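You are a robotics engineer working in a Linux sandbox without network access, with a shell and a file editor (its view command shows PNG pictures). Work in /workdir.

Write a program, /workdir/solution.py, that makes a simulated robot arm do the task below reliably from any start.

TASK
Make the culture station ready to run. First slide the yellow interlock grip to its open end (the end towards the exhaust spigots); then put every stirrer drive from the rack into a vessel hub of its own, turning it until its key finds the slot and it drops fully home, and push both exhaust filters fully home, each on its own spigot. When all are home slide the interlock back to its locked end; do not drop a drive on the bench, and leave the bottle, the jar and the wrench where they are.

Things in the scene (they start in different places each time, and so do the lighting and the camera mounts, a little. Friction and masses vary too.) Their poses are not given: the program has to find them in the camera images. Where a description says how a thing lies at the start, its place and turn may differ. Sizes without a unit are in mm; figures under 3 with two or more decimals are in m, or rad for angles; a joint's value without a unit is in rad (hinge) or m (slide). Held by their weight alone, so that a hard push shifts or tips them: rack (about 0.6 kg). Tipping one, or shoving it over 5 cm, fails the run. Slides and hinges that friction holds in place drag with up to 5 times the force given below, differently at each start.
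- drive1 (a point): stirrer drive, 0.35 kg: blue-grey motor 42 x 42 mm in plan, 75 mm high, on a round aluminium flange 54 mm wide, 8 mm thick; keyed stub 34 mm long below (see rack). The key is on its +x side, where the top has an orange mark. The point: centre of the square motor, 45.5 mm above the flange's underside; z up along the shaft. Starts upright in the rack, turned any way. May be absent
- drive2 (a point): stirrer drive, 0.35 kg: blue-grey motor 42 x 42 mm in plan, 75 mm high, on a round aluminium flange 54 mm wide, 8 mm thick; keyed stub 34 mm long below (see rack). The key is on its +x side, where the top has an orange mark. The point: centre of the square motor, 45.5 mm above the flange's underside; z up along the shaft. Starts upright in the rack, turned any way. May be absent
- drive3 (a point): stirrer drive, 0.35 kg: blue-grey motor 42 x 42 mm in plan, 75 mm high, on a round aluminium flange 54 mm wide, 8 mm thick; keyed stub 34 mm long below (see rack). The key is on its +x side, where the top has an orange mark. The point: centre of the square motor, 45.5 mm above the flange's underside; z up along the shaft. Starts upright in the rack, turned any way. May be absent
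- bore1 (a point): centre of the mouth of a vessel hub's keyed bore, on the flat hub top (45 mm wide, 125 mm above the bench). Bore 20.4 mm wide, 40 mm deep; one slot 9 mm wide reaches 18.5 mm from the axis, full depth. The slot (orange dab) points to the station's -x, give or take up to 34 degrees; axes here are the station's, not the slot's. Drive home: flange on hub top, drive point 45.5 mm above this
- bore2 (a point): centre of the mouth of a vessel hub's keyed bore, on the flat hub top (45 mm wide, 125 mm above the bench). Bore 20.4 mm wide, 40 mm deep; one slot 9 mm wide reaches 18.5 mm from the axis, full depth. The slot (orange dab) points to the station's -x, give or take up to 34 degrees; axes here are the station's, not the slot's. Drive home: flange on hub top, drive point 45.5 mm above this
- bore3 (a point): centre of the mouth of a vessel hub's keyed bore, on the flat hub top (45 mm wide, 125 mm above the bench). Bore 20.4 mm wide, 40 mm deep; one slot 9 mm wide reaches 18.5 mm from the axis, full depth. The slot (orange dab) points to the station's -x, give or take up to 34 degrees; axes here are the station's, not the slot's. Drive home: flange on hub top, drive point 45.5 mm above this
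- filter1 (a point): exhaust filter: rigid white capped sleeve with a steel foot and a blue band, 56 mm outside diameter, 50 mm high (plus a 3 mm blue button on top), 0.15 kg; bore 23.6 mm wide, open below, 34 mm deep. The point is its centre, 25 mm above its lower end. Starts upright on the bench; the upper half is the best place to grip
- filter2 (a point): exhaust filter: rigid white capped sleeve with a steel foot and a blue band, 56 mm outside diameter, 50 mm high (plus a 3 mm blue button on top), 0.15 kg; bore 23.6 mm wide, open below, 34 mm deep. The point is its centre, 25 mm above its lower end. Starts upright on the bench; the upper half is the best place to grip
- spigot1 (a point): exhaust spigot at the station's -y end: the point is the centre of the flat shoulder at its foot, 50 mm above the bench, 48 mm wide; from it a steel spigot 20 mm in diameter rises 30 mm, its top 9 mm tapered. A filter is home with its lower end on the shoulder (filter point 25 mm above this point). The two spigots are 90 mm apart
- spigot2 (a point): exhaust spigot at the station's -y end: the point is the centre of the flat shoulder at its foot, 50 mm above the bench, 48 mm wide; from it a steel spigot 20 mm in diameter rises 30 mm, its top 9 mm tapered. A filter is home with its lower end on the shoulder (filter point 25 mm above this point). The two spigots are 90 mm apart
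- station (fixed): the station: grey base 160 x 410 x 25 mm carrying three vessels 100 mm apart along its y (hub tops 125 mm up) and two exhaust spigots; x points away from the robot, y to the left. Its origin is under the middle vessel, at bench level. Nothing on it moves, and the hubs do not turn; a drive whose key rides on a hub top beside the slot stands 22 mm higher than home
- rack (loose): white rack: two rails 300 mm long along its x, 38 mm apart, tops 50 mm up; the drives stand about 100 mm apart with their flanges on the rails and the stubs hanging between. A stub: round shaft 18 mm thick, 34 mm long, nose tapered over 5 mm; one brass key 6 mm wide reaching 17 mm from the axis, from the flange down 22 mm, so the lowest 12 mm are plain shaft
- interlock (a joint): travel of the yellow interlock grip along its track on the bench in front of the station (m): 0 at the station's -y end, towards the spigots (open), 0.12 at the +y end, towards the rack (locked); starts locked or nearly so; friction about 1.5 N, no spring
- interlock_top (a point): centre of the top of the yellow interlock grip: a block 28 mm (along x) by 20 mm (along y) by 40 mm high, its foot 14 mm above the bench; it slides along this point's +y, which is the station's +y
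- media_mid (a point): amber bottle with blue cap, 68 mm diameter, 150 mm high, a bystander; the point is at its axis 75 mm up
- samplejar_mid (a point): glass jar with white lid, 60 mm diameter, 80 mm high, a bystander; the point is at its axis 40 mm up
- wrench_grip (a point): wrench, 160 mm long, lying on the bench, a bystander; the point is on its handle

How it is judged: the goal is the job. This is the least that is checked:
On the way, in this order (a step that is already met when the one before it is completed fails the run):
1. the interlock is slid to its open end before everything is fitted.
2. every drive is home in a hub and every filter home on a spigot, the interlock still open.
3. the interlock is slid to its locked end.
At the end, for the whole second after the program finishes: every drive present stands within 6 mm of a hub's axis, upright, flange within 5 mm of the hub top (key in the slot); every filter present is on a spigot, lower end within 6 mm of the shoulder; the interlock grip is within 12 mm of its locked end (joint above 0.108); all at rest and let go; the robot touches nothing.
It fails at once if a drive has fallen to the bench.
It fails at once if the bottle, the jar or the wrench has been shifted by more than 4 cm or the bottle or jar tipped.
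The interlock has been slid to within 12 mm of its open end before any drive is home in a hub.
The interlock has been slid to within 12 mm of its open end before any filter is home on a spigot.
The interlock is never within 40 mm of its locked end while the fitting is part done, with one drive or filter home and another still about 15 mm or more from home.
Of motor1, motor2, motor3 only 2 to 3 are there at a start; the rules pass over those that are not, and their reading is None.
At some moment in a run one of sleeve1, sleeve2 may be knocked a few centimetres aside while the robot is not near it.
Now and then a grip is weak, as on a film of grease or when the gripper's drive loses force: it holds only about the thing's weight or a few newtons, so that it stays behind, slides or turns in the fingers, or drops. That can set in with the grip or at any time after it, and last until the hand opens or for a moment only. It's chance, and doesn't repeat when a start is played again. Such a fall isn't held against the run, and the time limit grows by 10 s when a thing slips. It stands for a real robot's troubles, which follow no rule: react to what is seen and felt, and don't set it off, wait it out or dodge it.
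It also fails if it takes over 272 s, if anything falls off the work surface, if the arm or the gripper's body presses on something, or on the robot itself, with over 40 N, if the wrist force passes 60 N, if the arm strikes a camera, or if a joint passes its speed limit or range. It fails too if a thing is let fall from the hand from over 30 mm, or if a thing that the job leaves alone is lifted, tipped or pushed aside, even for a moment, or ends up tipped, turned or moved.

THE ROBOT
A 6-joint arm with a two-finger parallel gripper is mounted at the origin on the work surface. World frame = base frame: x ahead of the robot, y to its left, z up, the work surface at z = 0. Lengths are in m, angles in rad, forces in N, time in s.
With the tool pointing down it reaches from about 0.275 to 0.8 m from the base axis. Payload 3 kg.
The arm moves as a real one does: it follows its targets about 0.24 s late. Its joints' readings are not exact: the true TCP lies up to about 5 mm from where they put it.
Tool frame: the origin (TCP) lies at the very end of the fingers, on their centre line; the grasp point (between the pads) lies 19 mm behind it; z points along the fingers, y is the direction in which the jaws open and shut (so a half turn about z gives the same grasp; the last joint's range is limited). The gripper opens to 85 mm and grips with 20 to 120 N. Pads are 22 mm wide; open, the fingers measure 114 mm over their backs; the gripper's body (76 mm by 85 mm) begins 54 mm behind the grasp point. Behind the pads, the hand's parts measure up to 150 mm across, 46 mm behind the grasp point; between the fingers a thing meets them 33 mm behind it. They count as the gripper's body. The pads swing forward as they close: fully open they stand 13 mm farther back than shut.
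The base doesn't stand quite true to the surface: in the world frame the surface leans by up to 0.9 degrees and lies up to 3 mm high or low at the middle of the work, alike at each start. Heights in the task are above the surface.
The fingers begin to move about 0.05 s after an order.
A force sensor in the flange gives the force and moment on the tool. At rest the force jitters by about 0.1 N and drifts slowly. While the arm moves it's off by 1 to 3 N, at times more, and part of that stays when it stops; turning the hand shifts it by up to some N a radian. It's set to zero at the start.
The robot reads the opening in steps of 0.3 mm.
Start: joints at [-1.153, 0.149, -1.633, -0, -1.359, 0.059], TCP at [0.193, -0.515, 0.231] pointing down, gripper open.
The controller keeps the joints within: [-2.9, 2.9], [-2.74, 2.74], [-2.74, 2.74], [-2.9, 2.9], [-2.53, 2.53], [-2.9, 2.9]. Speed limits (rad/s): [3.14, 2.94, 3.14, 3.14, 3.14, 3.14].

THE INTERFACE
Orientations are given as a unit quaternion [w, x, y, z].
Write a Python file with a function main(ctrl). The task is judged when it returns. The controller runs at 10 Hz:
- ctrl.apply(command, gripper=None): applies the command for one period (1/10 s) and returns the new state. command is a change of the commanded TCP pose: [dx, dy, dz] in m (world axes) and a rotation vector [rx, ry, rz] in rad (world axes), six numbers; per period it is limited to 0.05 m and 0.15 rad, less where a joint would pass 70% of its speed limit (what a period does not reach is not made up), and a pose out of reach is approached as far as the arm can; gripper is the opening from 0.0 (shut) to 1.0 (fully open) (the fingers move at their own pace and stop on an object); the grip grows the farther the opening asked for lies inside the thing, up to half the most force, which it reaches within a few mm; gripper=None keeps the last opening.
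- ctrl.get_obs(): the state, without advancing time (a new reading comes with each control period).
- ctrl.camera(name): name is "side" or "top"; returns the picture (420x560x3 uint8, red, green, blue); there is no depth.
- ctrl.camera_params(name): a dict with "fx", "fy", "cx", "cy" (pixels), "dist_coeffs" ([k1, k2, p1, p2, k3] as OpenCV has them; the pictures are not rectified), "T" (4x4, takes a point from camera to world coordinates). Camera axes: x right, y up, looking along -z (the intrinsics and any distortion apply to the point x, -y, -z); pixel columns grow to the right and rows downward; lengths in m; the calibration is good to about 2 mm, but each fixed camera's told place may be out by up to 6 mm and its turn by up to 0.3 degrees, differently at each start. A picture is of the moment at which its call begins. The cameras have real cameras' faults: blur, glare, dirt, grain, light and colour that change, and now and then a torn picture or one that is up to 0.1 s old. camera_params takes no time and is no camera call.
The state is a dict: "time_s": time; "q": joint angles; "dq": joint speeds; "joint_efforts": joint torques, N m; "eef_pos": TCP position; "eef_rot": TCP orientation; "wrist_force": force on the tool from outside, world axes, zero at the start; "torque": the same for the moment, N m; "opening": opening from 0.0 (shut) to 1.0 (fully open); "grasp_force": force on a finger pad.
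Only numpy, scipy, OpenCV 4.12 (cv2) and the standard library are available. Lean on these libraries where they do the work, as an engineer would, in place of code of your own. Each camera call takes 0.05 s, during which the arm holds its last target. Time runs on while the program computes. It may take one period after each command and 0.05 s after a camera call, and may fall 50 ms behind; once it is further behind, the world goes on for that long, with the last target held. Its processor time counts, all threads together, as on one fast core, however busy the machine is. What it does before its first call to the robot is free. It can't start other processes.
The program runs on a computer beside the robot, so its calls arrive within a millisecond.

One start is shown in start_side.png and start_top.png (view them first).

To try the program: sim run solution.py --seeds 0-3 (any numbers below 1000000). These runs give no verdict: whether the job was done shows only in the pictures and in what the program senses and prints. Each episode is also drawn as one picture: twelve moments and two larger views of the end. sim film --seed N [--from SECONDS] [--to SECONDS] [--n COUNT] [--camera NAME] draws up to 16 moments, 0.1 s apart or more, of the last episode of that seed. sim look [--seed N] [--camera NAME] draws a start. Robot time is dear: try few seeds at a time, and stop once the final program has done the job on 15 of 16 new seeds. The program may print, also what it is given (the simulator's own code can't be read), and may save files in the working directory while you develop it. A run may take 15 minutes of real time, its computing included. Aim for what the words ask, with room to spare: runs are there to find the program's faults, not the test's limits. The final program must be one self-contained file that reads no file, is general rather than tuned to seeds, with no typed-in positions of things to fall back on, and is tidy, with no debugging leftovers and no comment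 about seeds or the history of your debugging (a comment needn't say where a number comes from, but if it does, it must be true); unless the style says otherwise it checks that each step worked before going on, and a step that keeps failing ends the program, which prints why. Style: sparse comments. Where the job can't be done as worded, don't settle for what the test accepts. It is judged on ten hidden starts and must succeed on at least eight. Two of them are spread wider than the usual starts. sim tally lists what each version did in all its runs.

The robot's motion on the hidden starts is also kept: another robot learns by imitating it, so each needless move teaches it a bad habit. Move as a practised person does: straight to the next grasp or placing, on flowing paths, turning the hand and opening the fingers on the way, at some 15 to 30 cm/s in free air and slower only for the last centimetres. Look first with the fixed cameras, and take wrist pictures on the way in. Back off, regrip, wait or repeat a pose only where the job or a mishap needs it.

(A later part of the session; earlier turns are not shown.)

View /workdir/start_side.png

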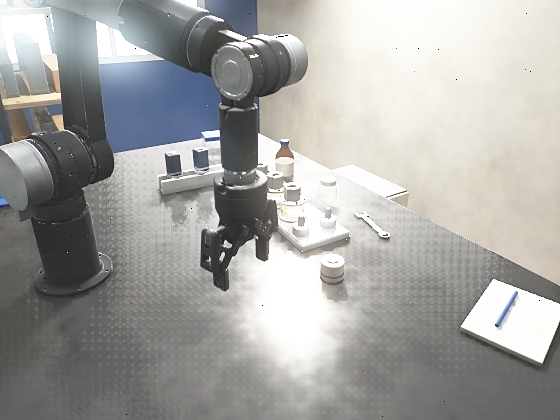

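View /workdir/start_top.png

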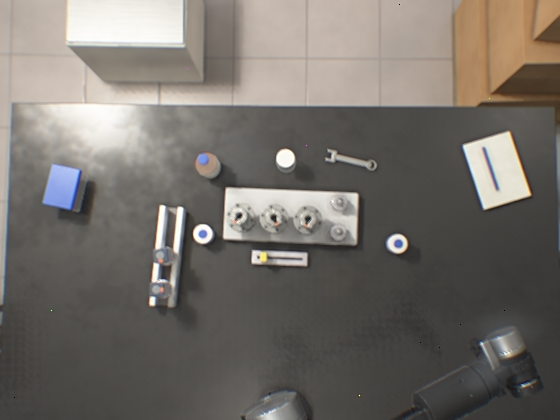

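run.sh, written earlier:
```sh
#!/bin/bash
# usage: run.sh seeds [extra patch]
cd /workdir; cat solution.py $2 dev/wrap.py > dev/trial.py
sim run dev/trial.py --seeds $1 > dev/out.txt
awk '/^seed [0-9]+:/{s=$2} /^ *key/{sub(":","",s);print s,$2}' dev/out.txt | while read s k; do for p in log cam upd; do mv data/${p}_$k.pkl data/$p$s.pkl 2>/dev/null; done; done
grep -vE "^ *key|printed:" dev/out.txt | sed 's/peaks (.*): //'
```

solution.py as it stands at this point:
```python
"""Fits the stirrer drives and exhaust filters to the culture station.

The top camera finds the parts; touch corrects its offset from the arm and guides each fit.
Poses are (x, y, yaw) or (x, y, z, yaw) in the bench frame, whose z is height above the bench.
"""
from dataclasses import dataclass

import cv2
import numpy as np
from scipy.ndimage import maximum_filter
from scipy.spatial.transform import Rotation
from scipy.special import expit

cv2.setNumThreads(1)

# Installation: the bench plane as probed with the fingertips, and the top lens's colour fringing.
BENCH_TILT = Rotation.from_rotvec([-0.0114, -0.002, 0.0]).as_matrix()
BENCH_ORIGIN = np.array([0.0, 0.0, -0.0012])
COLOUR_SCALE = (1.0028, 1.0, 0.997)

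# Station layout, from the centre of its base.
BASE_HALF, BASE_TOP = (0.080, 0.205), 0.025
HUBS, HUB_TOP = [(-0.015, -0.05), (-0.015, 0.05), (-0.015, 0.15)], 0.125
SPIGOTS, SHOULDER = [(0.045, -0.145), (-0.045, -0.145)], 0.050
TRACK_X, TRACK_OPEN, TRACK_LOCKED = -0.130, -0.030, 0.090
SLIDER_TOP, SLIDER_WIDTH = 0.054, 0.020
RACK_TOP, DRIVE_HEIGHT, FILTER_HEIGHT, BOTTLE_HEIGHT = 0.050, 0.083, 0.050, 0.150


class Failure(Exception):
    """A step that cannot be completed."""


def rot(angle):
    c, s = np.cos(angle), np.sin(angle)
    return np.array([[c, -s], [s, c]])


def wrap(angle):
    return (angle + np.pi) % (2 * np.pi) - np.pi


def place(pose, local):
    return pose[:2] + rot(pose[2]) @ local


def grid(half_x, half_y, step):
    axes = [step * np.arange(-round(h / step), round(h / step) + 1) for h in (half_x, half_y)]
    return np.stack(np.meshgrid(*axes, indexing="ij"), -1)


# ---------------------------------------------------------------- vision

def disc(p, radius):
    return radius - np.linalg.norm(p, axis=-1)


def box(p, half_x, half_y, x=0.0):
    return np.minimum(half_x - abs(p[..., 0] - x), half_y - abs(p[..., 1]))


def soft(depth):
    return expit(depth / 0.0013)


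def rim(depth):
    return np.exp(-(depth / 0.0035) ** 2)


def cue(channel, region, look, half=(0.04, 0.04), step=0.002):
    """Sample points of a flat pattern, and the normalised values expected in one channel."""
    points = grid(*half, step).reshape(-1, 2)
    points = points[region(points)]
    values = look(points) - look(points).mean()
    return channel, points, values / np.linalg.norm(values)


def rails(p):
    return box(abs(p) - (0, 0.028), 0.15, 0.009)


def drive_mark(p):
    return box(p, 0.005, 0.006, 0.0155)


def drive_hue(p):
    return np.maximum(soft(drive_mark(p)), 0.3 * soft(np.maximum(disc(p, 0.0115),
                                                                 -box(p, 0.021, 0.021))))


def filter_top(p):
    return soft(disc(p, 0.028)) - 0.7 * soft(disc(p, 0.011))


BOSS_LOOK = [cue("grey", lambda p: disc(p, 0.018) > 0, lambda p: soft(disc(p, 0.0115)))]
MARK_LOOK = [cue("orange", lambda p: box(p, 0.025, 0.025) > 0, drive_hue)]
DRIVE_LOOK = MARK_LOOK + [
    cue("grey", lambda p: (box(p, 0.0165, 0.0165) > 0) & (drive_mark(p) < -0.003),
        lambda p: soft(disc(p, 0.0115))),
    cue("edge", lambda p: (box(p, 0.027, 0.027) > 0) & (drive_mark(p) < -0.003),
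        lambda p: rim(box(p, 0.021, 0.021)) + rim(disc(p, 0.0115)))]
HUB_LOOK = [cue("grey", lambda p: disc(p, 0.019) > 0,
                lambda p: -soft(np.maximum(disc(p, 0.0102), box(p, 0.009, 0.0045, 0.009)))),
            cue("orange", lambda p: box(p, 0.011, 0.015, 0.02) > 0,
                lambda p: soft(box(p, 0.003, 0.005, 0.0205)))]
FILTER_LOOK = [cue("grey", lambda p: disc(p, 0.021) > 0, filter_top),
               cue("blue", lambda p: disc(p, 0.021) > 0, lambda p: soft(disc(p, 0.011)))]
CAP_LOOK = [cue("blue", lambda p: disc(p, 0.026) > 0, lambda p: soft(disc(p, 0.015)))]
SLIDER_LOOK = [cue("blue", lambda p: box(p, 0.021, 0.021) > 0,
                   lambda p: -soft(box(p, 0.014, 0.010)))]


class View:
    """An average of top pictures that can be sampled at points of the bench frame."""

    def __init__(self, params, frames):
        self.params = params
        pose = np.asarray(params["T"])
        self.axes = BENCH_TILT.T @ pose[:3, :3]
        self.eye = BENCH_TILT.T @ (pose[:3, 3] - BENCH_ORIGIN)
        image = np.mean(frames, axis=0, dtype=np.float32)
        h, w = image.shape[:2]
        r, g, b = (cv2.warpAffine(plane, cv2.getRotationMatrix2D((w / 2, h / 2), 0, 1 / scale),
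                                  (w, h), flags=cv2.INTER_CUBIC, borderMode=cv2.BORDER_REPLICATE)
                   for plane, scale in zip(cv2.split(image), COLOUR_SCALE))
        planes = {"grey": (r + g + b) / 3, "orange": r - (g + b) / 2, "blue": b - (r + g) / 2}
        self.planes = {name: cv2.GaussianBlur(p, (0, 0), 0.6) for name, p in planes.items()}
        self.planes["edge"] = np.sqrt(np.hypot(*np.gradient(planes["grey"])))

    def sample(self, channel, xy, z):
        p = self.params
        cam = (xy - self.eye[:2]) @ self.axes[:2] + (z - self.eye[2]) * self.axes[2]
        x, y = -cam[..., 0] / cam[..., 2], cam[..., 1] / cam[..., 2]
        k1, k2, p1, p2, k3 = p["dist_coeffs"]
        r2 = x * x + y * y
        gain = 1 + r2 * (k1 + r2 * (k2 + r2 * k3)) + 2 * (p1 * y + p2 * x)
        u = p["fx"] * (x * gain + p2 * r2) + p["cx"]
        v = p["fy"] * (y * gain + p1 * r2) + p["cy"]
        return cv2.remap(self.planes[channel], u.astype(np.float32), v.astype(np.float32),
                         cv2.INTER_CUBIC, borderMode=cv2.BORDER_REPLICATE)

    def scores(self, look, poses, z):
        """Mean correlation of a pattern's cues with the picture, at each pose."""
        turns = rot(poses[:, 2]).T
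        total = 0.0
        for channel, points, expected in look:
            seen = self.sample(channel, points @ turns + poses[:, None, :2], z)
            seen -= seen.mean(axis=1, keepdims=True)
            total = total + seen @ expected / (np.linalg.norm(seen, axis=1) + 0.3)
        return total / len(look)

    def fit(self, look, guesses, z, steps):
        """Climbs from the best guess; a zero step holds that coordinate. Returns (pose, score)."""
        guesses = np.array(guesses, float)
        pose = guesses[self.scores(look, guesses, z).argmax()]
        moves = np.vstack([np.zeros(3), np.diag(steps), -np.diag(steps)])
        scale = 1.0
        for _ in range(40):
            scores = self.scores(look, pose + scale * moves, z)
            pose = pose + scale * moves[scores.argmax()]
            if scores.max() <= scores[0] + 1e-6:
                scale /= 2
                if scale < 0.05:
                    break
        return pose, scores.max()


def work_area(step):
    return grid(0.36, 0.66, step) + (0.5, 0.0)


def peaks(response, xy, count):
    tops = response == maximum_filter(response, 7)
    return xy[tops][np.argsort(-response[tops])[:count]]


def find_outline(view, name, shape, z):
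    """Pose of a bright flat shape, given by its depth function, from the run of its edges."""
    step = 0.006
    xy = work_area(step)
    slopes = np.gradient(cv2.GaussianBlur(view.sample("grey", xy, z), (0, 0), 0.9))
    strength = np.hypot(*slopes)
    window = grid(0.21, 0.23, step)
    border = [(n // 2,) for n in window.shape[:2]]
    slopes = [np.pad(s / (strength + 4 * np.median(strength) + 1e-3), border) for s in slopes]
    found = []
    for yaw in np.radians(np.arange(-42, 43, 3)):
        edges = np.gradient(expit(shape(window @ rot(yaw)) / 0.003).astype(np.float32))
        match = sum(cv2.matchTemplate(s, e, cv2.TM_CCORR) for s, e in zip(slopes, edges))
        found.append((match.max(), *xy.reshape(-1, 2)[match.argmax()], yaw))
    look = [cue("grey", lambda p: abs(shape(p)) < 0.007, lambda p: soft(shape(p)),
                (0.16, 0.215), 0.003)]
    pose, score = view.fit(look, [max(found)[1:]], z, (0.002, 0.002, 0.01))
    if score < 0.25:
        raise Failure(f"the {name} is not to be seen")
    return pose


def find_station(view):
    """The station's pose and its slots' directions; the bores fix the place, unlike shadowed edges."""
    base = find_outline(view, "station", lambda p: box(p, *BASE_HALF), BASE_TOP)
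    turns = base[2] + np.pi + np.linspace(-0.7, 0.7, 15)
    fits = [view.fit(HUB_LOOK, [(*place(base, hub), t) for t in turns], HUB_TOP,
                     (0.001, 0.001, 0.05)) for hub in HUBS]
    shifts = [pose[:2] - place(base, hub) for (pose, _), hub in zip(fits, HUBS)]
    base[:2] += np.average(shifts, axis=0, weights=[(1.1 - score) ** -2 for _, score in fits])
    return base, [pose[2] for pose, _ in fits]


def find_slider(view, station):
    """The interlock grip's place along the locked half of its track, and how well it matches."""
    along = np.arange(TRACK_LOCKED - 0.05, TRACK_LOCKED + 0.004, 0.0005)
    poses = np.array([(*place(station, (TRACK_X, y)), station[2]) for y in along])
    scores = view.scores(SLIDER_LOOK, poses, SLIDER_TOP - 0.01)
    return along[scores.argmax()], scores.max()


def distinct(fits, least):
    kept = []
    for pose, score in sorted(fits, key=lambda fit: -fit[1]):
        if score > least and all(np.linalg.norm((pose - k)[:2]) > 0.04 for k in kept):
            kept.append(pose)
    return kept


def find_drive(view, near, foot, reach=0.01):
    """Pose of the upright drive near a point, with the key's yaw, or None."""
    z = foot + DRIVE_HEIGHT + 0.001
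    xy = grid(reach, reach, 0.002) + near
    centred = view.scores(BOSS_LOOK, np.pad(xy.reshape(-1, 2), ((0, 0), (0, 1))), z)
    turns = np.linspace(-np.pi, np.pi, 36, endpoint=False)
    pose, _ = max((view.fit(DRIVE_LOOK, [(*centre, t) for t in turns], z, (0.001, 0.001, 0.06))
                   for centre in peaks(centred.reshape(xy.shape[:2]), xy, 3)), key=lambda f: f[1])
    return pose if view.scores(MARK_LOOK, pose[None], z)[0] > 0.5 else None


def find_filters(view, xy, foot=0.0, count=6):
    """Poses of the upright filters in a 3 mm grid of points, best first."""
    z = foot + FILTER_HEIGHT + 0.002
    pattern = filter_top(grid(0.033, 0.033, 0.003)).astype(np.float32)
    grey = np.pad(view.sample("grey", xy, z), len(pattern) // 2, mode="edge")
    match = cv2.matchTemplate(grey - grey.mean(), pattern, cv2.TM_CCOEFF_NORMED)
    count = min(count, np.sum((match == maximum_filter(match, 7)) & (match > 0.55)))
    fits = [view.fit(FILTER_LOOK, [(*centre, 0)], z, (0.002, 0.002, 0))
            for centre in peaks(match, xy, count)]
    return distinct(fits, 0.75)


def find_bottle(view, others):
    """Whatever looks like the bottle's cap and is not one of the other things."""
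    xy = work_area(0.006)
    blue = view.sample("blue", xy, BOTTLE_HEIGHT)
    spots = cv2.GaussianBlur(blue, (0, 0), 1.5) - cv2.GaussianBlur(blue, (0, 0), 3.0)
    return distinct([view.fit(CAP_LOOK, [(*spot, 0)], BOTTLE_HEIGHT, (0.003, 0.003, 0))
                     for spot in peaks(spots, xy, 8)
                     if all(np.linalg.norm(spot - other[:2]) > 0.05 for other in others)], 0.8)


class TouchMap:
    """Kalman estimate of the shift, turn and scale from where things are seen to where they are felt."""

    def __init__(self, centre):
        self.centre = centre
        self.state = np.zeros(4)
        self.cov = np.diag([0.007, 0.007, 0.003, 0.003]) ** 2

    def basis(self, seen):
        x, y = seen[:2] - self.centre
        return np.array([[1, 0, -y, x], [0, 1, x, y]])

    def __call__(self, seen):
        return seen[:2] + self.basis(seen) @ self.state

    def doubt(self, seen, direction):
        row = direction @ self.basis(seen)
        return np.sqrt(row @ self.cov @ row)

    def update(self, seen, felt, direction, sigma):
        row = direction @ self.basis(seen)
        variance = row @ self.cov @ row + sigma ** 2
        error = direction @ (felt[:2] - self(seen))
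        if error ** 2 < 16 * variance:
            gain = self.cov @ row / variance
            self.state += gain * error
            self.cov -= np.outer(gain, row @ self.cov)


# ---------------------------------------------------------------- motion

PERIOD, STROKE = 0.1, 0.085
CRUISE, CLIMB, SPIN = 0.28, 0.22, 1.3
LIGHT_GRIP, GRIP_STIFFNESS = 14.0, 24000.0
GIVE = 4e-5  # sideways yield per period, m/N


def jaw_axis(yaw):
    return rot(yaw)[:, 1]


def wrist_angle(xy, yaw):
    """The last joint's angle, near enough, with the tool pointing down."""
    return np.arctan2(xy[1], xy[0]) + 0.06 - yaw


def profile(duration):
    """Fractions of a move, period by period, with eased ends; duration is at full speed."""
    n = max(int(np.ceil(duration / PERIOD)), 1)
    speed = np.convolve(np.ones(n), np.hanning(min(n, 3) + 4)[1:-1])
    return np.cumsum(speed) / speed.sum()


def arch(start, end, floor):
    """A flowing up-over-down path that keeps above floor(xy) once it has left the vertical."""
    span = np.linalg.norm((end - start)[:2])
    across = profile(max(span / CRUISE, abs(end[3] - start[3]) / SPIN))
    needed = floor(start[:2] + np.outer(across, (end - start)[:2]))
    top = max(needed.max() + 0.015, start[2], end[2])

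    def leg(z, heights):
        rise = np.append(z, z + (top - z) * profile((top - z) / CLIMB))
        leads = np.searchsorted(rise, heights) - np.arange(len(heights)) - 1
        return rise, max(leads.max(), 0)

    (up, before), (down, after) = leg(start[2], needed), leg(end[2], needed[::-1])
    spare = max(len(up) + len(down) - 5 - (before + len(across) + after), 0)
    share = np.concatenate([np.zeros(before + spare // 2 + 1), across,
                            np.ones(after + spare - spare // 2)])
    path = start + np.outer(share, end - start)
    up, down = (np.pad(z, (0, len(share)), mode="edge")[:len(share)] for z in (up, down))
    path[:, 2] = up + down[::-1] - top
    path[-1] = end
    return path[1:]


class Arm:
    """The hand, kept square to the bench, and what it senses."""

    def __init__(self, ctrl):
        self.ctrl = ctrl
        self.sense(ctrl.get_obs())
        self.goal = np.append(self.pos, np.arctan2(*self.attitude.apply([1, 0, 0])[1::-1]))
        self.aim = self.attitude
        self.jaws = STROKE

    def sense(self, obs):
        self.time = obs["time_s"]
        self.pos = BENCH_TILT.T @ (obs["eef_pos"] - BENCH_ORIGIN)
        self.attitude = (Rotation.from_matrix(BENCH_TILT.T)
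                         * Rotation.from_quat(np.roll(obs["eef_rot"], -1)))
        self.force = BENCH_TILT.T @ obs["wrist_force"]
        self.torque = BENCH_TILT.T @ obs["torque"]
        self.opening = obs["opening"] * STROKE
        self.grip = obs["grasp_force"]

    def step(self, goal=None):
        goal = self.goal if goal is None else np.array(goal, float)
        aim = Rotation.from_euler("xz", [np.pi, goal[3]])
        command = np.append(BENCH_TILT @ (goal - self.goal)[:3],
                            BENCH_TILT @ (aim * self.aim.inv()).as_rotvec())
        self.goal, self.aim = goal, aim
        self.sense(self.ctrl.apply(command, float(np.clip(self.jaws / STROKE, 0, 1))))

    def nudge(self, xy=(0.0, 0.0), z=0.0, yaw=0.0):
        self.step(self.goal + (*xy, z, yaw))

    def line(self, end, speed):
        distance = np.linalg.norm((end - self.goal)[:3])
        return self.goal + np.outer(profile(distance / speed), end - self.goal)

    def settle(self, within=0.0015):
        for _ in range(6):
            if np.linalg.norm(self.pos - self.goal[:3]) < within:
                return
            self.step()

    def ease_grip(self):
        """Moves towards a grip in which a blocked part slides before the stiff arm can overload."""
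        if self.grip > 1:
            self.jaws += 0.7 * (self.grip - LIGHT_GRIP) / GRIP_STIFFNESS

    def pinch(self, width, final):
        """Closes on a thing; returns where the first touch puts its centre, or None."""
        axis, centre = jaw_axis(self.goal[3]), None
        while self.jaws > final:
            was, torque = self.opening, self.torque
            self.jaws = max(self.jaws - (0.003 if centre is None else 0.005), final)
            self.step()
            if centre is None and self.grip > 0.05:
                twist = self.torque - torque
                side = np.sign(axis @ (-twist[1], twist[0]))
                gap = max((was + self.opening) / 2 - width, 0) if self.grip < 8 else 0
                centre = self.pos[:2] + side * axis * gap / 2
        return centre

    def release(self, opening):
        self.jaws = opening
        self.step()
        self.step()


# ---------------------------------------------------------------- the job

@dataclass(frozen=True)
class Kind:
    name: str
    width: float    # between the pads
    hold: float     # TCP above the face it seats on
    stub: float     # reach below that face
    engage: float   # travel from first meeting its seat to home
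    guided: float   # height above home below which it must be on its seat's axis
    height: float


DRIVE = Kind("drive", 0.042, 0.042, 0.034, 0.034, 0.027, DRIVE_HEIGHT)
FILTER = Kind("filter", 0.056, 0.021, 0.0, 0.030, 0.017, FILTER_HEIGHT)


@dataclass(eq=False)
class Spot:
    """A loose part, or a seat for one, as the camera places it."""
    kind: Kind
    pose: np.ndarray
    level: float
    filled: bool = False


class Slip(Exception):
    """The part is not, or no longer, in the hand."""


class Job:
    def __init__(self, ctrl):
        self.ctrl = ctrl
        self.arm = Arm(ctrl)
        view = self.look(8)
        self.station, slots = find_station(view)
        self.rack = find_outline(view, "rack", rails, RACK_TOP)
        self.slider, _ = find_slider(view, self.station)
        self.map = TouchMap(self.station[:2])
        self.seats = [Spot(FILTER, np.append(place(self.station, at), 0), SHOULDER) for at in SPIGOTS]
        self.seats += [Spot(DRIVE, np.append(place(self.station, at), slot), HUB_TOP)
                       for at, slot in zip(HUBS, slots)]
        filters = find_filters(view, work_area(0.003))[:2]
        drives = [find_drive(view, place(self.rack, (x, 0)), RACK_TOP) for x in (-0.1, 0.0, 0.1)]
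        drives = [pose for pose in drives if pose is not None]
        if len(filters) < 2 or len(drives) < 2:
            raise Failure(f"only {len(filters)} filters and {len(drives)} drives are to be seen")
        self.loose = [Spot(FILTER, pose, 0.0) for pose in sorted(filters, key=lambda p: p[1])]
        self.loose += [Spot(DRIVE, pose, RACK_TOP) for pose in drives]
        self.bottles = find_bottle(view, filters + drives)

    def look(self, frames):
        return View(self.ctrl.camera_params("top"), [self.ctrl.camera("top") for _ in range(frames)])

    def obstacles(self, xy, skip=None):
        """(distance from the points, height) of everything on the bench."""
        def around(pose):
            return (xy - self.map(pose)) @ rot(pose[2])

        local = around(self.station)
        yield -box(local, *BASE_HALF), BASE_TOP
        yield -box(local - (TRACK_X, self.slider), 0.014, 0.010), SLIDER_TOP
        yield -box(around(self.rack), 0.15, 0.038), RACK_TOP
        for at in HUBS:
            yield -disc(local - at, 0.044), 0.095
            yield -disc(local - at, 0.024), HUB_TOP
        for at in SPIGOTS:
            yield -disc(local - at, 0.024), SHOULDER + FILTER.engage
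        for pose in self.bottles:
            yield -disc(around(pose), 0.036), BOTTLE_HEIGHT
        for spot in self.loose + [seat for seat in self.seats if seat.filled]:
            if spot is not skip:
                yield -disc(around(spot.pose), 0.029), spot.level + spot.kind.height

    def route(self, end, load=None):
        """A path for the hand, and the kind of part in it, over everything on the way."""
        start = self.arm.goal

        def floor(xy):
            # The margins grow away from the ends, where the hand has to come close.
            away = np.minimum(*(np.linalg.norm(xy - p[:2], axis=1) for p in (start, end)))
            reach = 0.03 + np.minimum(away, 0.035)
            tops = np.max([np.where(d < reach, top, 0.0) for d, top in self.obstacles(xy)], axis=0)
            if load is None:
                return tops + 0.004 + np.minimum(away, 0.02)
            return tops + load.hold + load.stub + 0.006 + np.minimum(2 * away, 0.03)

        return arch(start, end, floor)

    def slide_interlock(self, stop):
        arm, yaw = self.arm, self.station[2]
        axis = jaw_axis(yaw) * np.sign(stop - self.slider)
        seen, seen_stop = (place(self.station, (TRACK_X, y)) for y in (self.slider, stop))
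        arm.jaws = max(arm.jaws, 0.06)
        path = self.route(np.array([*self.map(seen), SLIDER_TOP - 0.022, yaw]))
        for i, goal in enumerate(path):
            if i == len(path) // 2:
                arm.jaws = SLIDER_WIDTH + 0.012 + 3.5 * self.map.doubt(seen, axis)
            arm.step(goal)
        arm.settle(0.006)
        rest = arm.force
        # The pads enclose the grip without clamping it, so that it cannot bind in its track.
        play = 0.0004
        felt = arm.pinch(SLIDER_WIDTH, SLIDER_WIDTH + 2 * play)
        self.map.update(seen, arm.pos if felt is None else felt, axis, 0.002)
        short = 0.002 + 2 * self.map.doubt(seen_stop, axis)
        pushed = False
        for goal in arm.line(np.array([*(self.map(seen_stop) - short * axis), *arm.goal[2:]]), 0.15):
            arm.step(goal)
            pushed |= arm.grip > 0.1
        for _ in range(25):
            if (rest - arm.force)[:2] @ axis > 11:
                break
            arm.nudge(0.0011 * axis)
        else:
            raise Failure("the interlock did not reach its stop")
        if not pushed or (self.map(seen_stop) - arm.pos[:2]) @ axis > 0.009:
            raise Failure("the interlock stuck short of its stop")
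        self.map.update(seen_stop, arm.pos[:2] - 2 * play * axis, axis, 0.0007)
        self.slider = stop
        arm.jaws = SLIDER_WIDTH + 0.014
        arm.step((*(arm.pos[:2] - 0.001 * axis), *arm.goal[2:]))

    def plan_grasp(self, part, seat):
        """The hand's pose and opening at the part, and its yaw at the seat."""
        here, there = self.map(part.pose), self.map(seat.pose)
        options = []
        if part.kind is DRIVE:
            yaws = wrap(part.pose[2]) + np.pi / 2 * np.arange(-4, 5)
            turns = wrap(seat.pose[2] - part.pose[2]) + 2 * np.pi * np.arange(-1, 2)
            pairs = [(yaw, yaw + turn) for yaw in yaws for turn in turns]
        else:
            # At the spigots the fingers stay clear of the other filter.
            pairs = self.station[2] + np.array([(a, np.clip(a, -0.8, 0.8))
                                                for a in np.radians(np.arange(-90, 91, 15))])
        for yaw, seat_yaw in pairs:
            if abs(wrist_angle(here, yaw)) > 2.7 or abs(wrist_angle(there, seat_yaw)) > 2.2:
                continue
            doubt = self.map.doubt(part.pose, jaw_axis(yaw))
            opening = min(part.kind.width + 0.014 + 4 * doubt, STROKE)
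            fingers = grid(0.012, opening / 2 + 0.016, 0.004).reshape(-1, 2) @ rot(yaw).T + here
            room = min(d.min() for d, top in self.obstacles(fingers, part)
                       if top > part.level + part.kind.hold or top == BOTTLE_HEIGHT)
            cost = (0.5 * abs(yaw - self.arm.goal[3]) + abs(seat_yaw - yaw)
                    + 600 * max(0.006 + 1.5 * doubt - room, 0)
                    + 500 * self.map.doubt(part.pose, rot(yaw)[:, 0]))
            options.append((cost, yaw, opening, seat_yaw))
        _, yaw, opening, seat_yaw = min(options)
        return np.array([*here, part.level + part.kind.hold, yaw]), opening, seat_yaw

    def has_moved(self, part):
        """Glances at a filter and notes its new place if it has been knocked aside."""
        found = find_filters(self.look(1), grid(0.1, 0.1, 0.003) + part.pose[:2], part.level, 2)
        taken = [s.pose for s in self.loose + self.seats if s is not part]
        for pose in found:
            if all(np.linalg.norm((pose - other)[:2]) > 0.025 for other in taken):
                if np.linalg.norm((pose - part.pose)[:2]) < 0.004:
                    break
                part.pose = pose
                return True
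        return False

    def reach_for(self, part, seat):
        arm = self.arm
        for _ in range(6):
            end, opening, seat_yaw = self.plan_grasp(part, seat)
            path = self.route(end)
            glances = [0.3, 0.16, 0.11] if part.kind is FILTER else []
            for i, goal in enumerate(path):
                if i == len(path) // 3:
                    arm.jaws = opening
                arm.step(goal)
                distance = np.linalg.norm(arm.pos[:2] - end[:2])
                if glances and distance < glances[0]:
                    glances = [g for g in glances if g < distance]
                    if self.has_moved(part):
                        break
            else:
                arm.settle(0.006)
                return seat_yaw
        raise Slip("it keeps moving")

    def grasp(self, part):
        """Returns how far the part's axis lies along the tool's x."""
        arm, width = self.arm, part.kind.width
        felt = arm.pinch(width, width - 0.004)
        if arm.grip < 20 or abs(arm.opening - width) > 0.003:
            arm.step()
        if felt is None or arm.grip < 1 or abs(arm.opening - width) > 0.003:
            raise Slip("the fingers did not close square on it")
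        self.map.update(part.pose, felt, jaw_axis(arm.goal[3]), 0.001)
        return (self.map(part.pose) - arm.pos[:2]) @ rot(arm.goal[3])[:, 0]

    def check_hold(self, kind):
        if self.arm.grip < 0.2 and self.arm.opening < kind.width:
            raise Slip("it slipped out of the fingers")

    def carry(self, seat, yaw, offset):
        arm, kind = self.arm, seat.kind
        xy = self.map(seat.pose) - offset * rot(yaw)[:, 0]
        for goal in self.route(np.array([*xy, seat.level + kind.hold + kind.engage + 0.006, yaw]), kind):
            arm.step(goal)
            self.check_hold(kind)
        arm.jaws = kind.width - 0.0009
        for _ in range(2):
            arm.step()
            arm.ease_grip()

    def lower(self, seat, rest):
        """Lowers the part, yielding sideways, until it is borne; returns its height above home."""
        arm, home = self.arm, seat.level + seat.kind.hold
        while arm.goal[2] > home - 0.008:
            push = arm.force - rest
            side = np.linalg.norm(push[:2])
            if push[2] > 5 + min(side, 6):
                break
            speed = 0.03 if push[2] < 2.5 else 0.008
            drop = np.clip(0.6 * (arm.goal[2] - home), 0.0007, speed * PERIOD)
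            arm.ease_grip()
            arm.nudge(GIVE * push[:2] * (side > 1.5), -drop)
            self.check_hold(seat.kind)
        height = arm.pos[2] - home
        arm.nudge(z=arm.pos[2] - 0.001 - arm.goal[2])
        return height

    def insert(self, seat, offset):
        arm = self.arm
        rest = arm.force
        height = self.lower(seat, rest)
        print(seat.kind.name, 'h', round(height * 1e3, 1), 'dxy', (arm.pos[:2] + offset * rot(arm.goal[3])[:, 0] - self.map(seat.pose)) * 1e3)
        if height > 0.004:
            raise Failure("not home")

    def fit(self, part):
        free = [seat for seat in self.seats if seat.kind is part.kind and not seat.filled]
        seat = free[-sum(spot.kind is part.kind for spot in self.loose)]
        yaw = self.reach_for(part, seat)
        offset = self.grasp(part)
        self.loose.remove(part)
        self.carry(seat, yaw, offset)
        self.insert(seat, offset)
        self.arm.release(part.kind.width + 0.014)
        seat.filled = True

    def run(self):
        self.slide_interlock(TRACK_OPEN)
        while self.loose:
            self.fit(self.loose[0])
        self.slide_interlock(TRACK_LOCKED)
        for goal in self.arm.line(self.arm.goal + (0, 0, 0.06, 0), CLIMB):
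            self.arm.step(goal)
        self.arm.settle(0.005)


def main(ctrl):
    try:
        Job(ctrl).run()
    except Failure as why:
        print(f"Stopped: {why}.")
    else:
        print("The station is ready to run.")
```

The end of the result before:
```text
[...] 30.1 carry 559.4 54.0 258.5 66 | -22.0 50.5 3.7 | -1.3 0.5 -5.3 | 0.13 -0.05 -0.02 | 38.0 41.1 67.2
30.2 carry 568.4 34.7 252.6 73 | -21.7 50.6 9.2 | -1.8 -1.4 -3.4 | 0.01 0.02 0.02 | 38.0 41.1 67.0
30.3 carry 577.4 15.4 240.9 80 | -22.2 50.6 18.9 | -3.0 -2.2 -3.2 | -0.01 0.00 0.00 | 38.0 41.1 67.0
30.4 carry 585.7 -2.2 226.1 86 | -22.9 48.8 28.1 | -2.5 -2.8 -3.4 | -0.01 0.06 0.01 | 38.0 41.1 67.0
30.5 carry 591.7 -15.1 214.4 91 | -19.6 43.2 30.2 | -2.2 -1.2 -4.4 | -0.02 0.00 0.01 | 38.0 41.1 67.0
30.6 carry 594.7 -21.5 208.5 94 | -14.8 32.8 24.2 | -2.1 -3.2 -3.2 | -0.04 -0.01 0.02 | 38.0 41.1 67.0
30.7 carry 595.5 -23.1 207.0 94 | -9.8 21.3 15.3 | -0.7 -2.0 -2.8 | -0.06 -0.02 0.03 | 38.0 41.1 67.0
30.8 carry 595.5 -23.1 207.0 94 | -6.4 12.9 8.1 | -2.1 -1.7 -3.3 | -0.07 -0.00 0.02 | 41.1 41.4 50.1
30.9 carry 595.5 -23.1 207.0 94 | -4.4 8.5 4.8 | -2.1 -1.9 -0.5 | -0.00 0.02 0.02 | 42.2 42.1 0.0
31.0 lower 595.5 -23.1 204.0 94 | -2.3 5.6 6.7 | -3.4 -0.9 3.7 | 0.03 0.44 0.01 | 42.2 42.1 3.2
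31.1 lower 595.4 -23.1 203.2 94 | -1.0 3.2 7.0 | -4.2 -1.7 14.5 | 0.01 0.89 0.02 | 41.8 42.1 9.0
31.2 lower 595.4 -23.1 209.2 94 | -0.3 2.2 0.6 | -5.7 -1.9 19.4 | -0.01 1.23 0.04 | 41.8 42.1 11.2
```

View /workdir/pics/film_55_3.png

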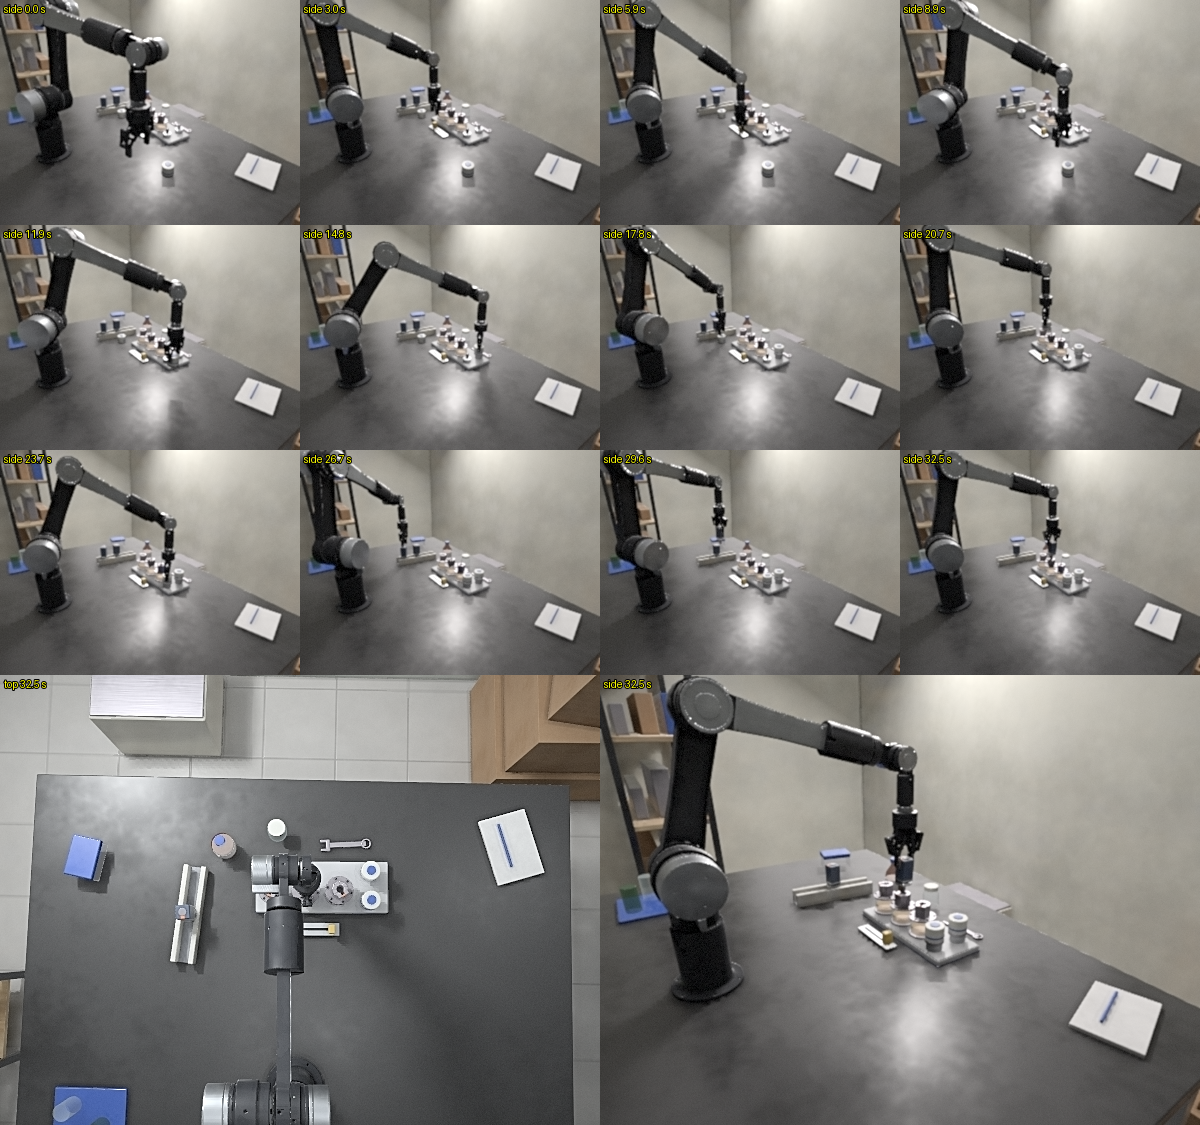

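```bash
cd /workdir; cat > dev/ed.py <<'E'
import re
class Src:
    def __enter__(s): s.t=open('/workdir/solution.py').read(); return s
    def __exit__(s,e,*a):
        if e is None: open('/workdir/solution.py','w').write(s.t)
    def rep(s,a,b):
        assert s.t.count(a)==1,(a,s.t.count(a)); s.t=s.t.replace(a,b)
    def span(s,a,b,new):
        i=s.t.index(a);j=s.t.index(b,i);s.t=s.t[:i]+new+s.t[j:]
E
cat > dev/e.py <<'E'
from ed import Src
with Src() as s:
    s.rep("LIGHT_GRIP, GRIP_STIFFNESS = 14.0, 24000.0","LIGHT_GRIP = 18.0")
    s.span("    def ease_grip","    def release",'''    def ease_grip(self, width):
        """Moves towards a grip in which a blocked part slides before the stiff arm can overload."""
        change = np.clip(1e-5 * (self.grip - LIGHT_GRIP), -0.0002, 0.0001)
        self.jaws = np.clip(self.jaws + change, width - 0.0012, width - 0.0003)

    def pinch(self, width, final):
        """Closes on a thing, centring on where the first touch puts it; returns that, or None."""
        axis, centre, shift = jaw_axis(self.goal[3]), None, 0.0
        while self.jaws > final:
            was, torque = self.opening, self.torque
            off_centre = 0.0 if centre is None else abs((centre - self.pos[:2]) @ axis)
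            lagging = self.jaws - 0.003 < width + off_centre and off_centre > 0.001
            pace = 0.001 if lagging else CLOSING if centre is None else 0.005
            self.jaws = max(self.jaws - pace, final)
            self.nudge(shift * axis)
            shift = 0.0
            if centre is None and self.grip > 0.05:
                twist = self.torque - torque
                side = np.sign(axis @ (-twist[1], twist[0]))
                gap = max((was + max(self.opening, width)) / 2 - width, 0)
                centre = self.pos[:2] + side * axis * gap / 2
                shift = side * gap / 2 * (gap > 0.002)
        return centre

''')
    s.rep("GIVE = ","CLOSING = 0.0025\nGIVE = ")
    s.rep("for _ in range(25):\n            if (rest","for _ in range(30):\n            if (rest")
    s.span("        arm.jaws = kind.width - 0.0009","    def fit(self, part)",'''        arm.jaws = kind.width - 0.0007
        for _ in range(8):
            arm.step()
            arm.ease_grip(kind.width)
            if np.linalg.norm(arm.pos[:2] - xy) < 0.002:
                break

    def press(self, kind, rest, turn=0.0):
        """One period of bearing down lightly while yielding sideways; returns the support felt."""
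        arm = self.arm
        push = arm.force - rest
        arm.nudge(GIVE * push[:2], np.clip(3e-5 * (push[2] - 10), -0.0003, 0.0002), turn)
        self.check_hold(kind)
        return (arm.force - rest)[2]

    def lower(self, seat, rest, speed):
        """Lowers the part, yielding sideways, until it is borne; returns its height above home."""
        arm, kind = self.arm, seat.kind
        home = seat.level + kind.hold
        for _ in range(120):
            push = arm.force - rest
            if push[2] > 4.5:
                arm.nudge(GIVE * push[:2], max(arm.pos[2] - 0.0015 - arm.goal[2], 0))
                if arm.pos[2] < home + SEATED or all(self.press(kind, rest) > 4 for _ in range(6)):
                    break
            elif arm.pos[2] < home - 0.01:
                break
            else:
                arm.ease_grip(kind.width)
                arm.nudge(GIVE * push[:2] * (np.linalg.norm(push[:2]) > 2),
                          -np.clip(0.6 * (arm.goal[2] - home), 0.0007, speed * PERIOD))
                self.check_hold(kind)
        return arm.pos[2] - home

    def shift(self, xy, rest):
        """Lifts the part off its support and moves it sideways; False if something holds it in."""
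        arm = self.arm
        arm.nudge(z=0.003)
        arm.step()
        origin = arm.goal
        path = arm.line(np.array([*xy, *origin[2:]]), 0.02)
        for goal in [*path, path[-1]]:
            arm.step(goal)
            if np.linalg.norm((arm.force - rest)[:2]) > 5:
                arm.step(origin)
                return False
        return True

    def seek_axis(self, seat, rest, height):
        """Tries places around the first until the part goes in, or proves to be in already."""
        centre, blocked = self.arm.goal[:2], []
        for offset in SEARCH:
            blocked.append(not self.shift(centre + offset, rest))
            if len(blocked) % 2 == 0 and all(blocked[-2:]):
                return self.lower(seat, rest, 0.012)
            if not blocked[-1]:
                before, height = height, self.lower(seat, rest, 0.012)
                if height < before - 0.007:
                    return height
        raise Failure(f"the {seat.kind.name} does not go onto its seat")

    def seek_slot(self, seat, rest, height):
        """Turns the drive until its key drops in, or meets the slot's wall because it is in already."""
        arm, middle, slack = self.arm, self.arm.goal[3], self.arm.torque[2]
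        for sweep in (0.2, -0.2, 0.6, -0.6):
            while (middle + sweep - arm.goal[3]) * sweep > 0:
                borne = self.press(DRIVE, rest, np.copysign(0.02, sweep)) > 2.5
                walled = abs(arm.torque[2] - slack) > 0.3
                if walled or not borne:
                    arm.nudge(yaw=-np.copysign(0.08 if walled else 0.0, sweep))
                    before, height = height, self.lower(seat, rest, 0.02)
                    if walled or height < max(before - 0.012, SEATED):
                        return
        raise Failure("the drive's key does not find the slot")

    def insert(self, seat, offset):
        arm, kind = self.arm, seat.kind
        rest = arm.force
        height = self.lower(seat, rest, 0.03)
        if height > kind.guided:
            print(f"The {kind.name} stopped {1e3 * height:.0f} mm high: feeling for the axis.")
            height = self.seek_axis(seat, rest, height)
        if height > SEATED and kind is DRIVE:
            print(f"The drive stopped {1e3 * height:.0f} mm high: feeling for the slot.")
            self.seek_slot(seat, rest, height)
        for axis in np.eye(2):
            self.map.update(seat.pose, arm.pos[:2] + offset * rot(arm.goal[3])[:, 0], axis, 0.002)

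''')
    s.rep("\n\n@dataclass(eq=False)",'''SEATED = 0.004
SEARCH = [side * radius * rot(np.pi * i / pairs)[:, 0]
          for radius, pairs in ((0.0045, 3), (0.0085, 5)) for i in range(pairs) for side in (1, -1)]


@dataclass(eq=False)''')
E
python3 dev/e.py
cat > dev/cal.py <<'E'

# dev only: touch-locate everything precisely
CLOSING=0.001
_ins=Job.insert;_gr=Job.grasp
def rec(s,name,seen,felt,ax): _U.append((name,seen[:2].copy(),float((felt[:2]-seen[:2])@ax),ax))
def grasp(s,part):
    a=s.arm;g=a.goal.copy();w=part.kind.width
    def go(t):
        for x in a.goal+np.outer(profile(max(np.linalg.norm((t-a.goal)[:3])/.2,abs(t[3]-a.goal[3])/1.2)),t-a.goal):a.step(x)
        for i in range(5):a.step()
    j=a.jaws;d=np.sign(wrist_angle(g[:2],g[3]))*np.pi/2
    f=a.pinch(w,w-.0003);rec(s,part.kind.name,part.pose,f,jaw_axis(g[3]));s.map.update(part.pose,f,jaw_axis(g[3]),.001);a.release(j)
    if part.kind is FILTER: return _gr(s,part)
    g=a.goal.copy()
    go(g+(0,0,.05,0));go(g+(0,0,.05,d));go(g+(0,0,0,d))
    f=a.pinch(w,w-.0003);rec(s,part.kind.name,part.pose,f,jaw_axis(g[3]+d));a.release(j);g[:2]=a.goal[:2]
    go(g+(0,0,.05,d));go(g+(0,0,.05,0));go(g)
    a.pinch(w,w-.004);return 0.
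def insert(s,seat,off):
    _ins(s,seat,off);a=s.arm;g=a.goal.copy();g[2]+=.003;a.jaws=seat.kind.width-.004
    for i in range(6):a.step(g)
    out=[]
    for k,ax in enumerate(rot(g[3]).T[::-1]):
        e=[]
        for sg in(1,-1):
            f0=a.force
            for i in range(30):
                a.nudge(sg*ax*.0003)
                if (f0-a.force)[:2]@ax*sg>3:break
            e.append(a.pos[:2]@ax)
            for i in range(5):a.step(g)
        c=a.pos[:2]+ax*(np.mean(e)-a.pos[:2]@ax);g[:2]+=c-a.pos[:2]
        for i in range(4):a.step(g)
        if seat.kind is DRIVE or k==0:rec(s,'seat_'+seat.kind.name,seat.pose,c,ax)
        out+=[e[0]-e[1],(c-s.map(seat.pose))@ax+off*k]
    print(seat.kind.name,'play,err',np.array(out)*1e3)
Job.insert=insert;Job.grasp=grasp
E
time dev/run.sh 0-3 dev/cal.py
cat > dev/fitc.py <<'E'
import pickle,sys,numpy as np
np.set_printoptions(suppress=True,precision=2,linewidth=200)
for s in sys.argv[1:]:
    U=pickle.load(open(f'data/upd{s}.pkl','rb'));R=[u for u in U if isinstance(u[0],str)]
    B=lambda p:np.array([[1,0,-p[1],p[0]-.5],[0,1,p[0]-.5,p[1]]])
    A=np.array([u[3]@B(u[1]) for u in R]);b=np.array([u[2] for u in R])*1e3
    x=np.linalg.lstsq(A,b,rcond=None)[0];print(s,x,'stop',U[1][1]@U[1][2]*-1e3,'slider',U[0][1]@U[0][2]*-1e3)
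    for u,r in zip(R,b-A@x):print('  ',u[0],u[1],u[3],'%.1f res %.1f'%(u[2]*1e3,r))
E
python3 dev/fitc.py 0 1 2 3
```

```text
seed 0: ran (121.56 s, 0.21 s of it while the program computed)
  {'wrist_N': 26.03, 'joint_speed': 0.55}
    filter play,err [-0.4 -0.2  0.2  1.8]
    filter play,err [-0.3 -0.4  0.  -0.3]
    drive play,err [-0.2 -0.5  0.4 -0.2]
    drive play,err [ 2.3 -0.2  0.2  0.5]
    The station is ready to run.
    innov 5.7 2.1 2.1 0.8 0.5 0.2 1.2 0.2 0.0 -0.6 2.9 0.7 -0.3 0.3 0.6 -0.4 -0.2 -0.4 map [-2.1 -6.6 -1.4  4. ]
seed 1: ran (119.08 s, 0.18 s of it while the program computed)
  {'wrist_N': 33.92, 'joint_speed': 0.47}
    filter play,err [-0.   0.8  0.1  1.1]
    filter play,err [0.1 3.2 0.7 1.1]
    drive play,err [-0.1  1.7 -0.2  0.7]
    drive play,err [-0.1 -0.1  0.1  0.2]
    The station is ready to run.
    innov 14.6 2.1 1.9 -2.1 2.1 -0.2 4.5 0.4 0.2 -0.2 2.9 0.3 -0.4 2.3 0.4 0.1 -0.3 -0.1 map [  6.7 -15.5  -8.1   3.1]
seed 2: ran (106.81 s, 0.21 s of it while the program computed)
  {'wrist_N': 29.69, 'joint_speed': 0.35}
    filter play,err [-0.1  0.4 16.5  0.1]
    filter play,err [-0.2  1.   3.3  1.6]
    drive play,err [0.1 0.3 0.1 0.3]
    EXC 104.5083 , yaw, offset)
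        ~~~~~~~~~~^^^^^^^^^^^^^^^^^^^
      File "/workdir/dev/trial.py", line 612, in carry
        self.check_hold(kind)
        ~~~~~~~~~~~~~~~^^^^^^
      File "/workdir/dev/trial.py", line 605, in check_hold
        raise Slip("it slipped out of the fingers")
    program.Slip: it slipped out of the fingers
    
    innov 4.5 2.4 -8.1 0.4 0.5 -0.3 2.9 0.8 0.1 -0.1 2.0 0.0 -0.2 2.5 map [-6.  -5.7 -6.   4.4]
seed 3: ran (121.1 s, 0.2 s of it while the program computed)
  {'wrist_N': 30.32, 'joint_speed': 0.51}
    filter play,err [-0.1  0.6  0.   0.8]
    filter play,err [-0.2  0.8  0.2  2. ]
    drive play,err [ 0.1 -0.1  0.3 -0.7]
    drive play,err [-0.3 -0.6 -0.1  0.4]
    The station is ready to run.
    innov -2.3 1.5 -1.2 -0.0 0.7 -0.4 4.2 0.9 0.1 -0.2 1.3 0.3 -0.7 1.8 0.6 -0.2 -0.2 -0.2 map [ 1.5  0.8 -4.4  4.4]
seed 0 drawn, picture: /workdir/pics/film_59_0.png
seed 1 drawn, picture: /workdir/pics/film_59_1.png
seed 2 drawn, picture: /workdir/pics/film_59_2.png
seed 3 drawn, picture: /workdir/pics/film_59_3.png
4 run
0 [-2.12 -5.38 -2.62  4.97] stop -7.280088295356393 slider -5.657408491936684
   filter [ 0.36 -0.22] [-0.99  0.1 ] 2.2 res -0.5
   seat_filter [ 0.65 -0.29] [-0.64  0.77] -3.5 res 0.6
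   filter [0.43 0.17] [-0.63  0.78] -1.8 res 0.3
   seat_filter [ 0.56 -0.28] [-0.63  0.78] -3.8 res -0.0
   drive [0.4  0.26] [0.8 0.6] -3.9 res -0.0
   drive [0.4  0.26] [-0.6  0.8] -1.6 res 0.3
   seat_drive [ 0.61 -0.09] [-0.79  0.61] -2.7 res -0.4
   seat_drive [ 0.61 -0.09] [0.61 0.79] -6.5 res -0.5
   drive [0.51 0.25] [-0.68  0.73] -1.9 res 0.2
   drive [0.51 0.25] [0.73 0.68] -3.6 res 0.2
   seat_drive [0.62 0.01] [-0.21  0.98] -5.6 res -0.4
   seat_drive [0.62 0.01] [0.98 0.21] -2.6 res 0.0
1 [  6.83 -14.24  -7.82   3.51] stop -15.55540305396472 slider -14.572419468783705
   filter [ 0.33 -0.35] [1.   0.09] 1.9 res -0.3
   seat_filter [ 0.69 -0.11] [0.65 0.76] -8.9 res -1.1
   filter [0.42 0.19] [0.64 0.77] -5.2 res -0.5
   seat_filter [ 0.6  -0.12] [0.64 0.77] -5.5 res 2.3
   drive [0.4  0.38] [ 1.   -0.08] 10.6 res 0.2
   drive [0.4  0.38] [0.08 1.  ] -11.3 res 0.0
   seat_drive [0.61 0.08] [0.99 0.14] 5.8 res 0.2
   seat_drive [0.61 0.08] [ 0.14 -0.99] 16.9 res 1.1
   drive [0.51 0.38] [0.65 0.76] -3.0 res 0.5
   drive [0.51 0.38] [-0.76  0.65] -15.4 res 0.5
   seat_drive [0.6  0.18] [-1.    0.07] -8.9 res 0.7
   seat_drive [0.6  0.18] [0.07 1.  ] -14.0 res -0.3
2 [-5.69 -4.38 -6.49  5.69] stop -6.491540717145912 slider -4.465735596077191
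   filter [ 0.55 -0.39] [ 1.   -0.08] -8.0 res -0.7
   seat_filter [ 0.61 -0.24] [0.77 0.64] -9.4 res -0.2
   filter [0.44 0.1 ] [0.76 0.65] -6.7 res -0.4
   seat_filter [ 0.52 -0.23] [0.76 0.65] -8.1 res 1.1
   drive [0.38 0.3 ] [0.79 0.62] -4.6 res -0.0
   drive [0.38 0.3 ] [-0.62  0.79] 0.7 res -0.5
   seat_drive [ 0.56 -0.14] [0.99 0.13] -6.8 res 0.2
   seat_drive [ 0.56 -0.14] [ 0.13 -0.99] 5.5 res 0.8
   drive [0.49 0.3 ] [0.52 0.86] -3.7 res 0.5
   drive [0.49 0.3 ] [-0.86  0.52] 2.6 res 0.7
3 [ 1.52  1.44 -3.85  7.21] stop 0.6345279369670961 slider 2.299181701755897
   filter [ 0.39 -0.45] [1.   0.02] -1.3 res -0.3
   seat_filter [ 0.66 -0.22] [0.71 0.71] 0.4 res -0.4
   filter [0.5  0.21] [0.7  0.72] 4.2 res 0.5
   seat_filter [ 0.57 -0.22] [0.7  0.72] 1.5 res 1.0
   drive [0.42 0.34] [0.65 0.76] 5.4 res 0.7
   drive [0.42 0.34] [-0.76  0.65] 1.5 res 0.4
   seat_drive [ 0.59 -0.02] [-1.   -0.07] -2.2 res -0.1
   seat_drive [ 0.59 -0.02] [-0.07  1.  ] -0.0 res -0.8
   drive [0.52 0.33] [-0.99 -0.14] -2.3 res 1.1
   drive [0.52 0.33] [-0.14  0.99] 2.5 res -0.9
   seat_drive [0.59 0.08] [-0.94  0.35] -2.0 res -0.2
   seat_drive [0.59 0.08] [0.35 0.94] 2.6 res 0.2

real	5m0.090s
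user	0m0.092s
sys	0m0.087s
```

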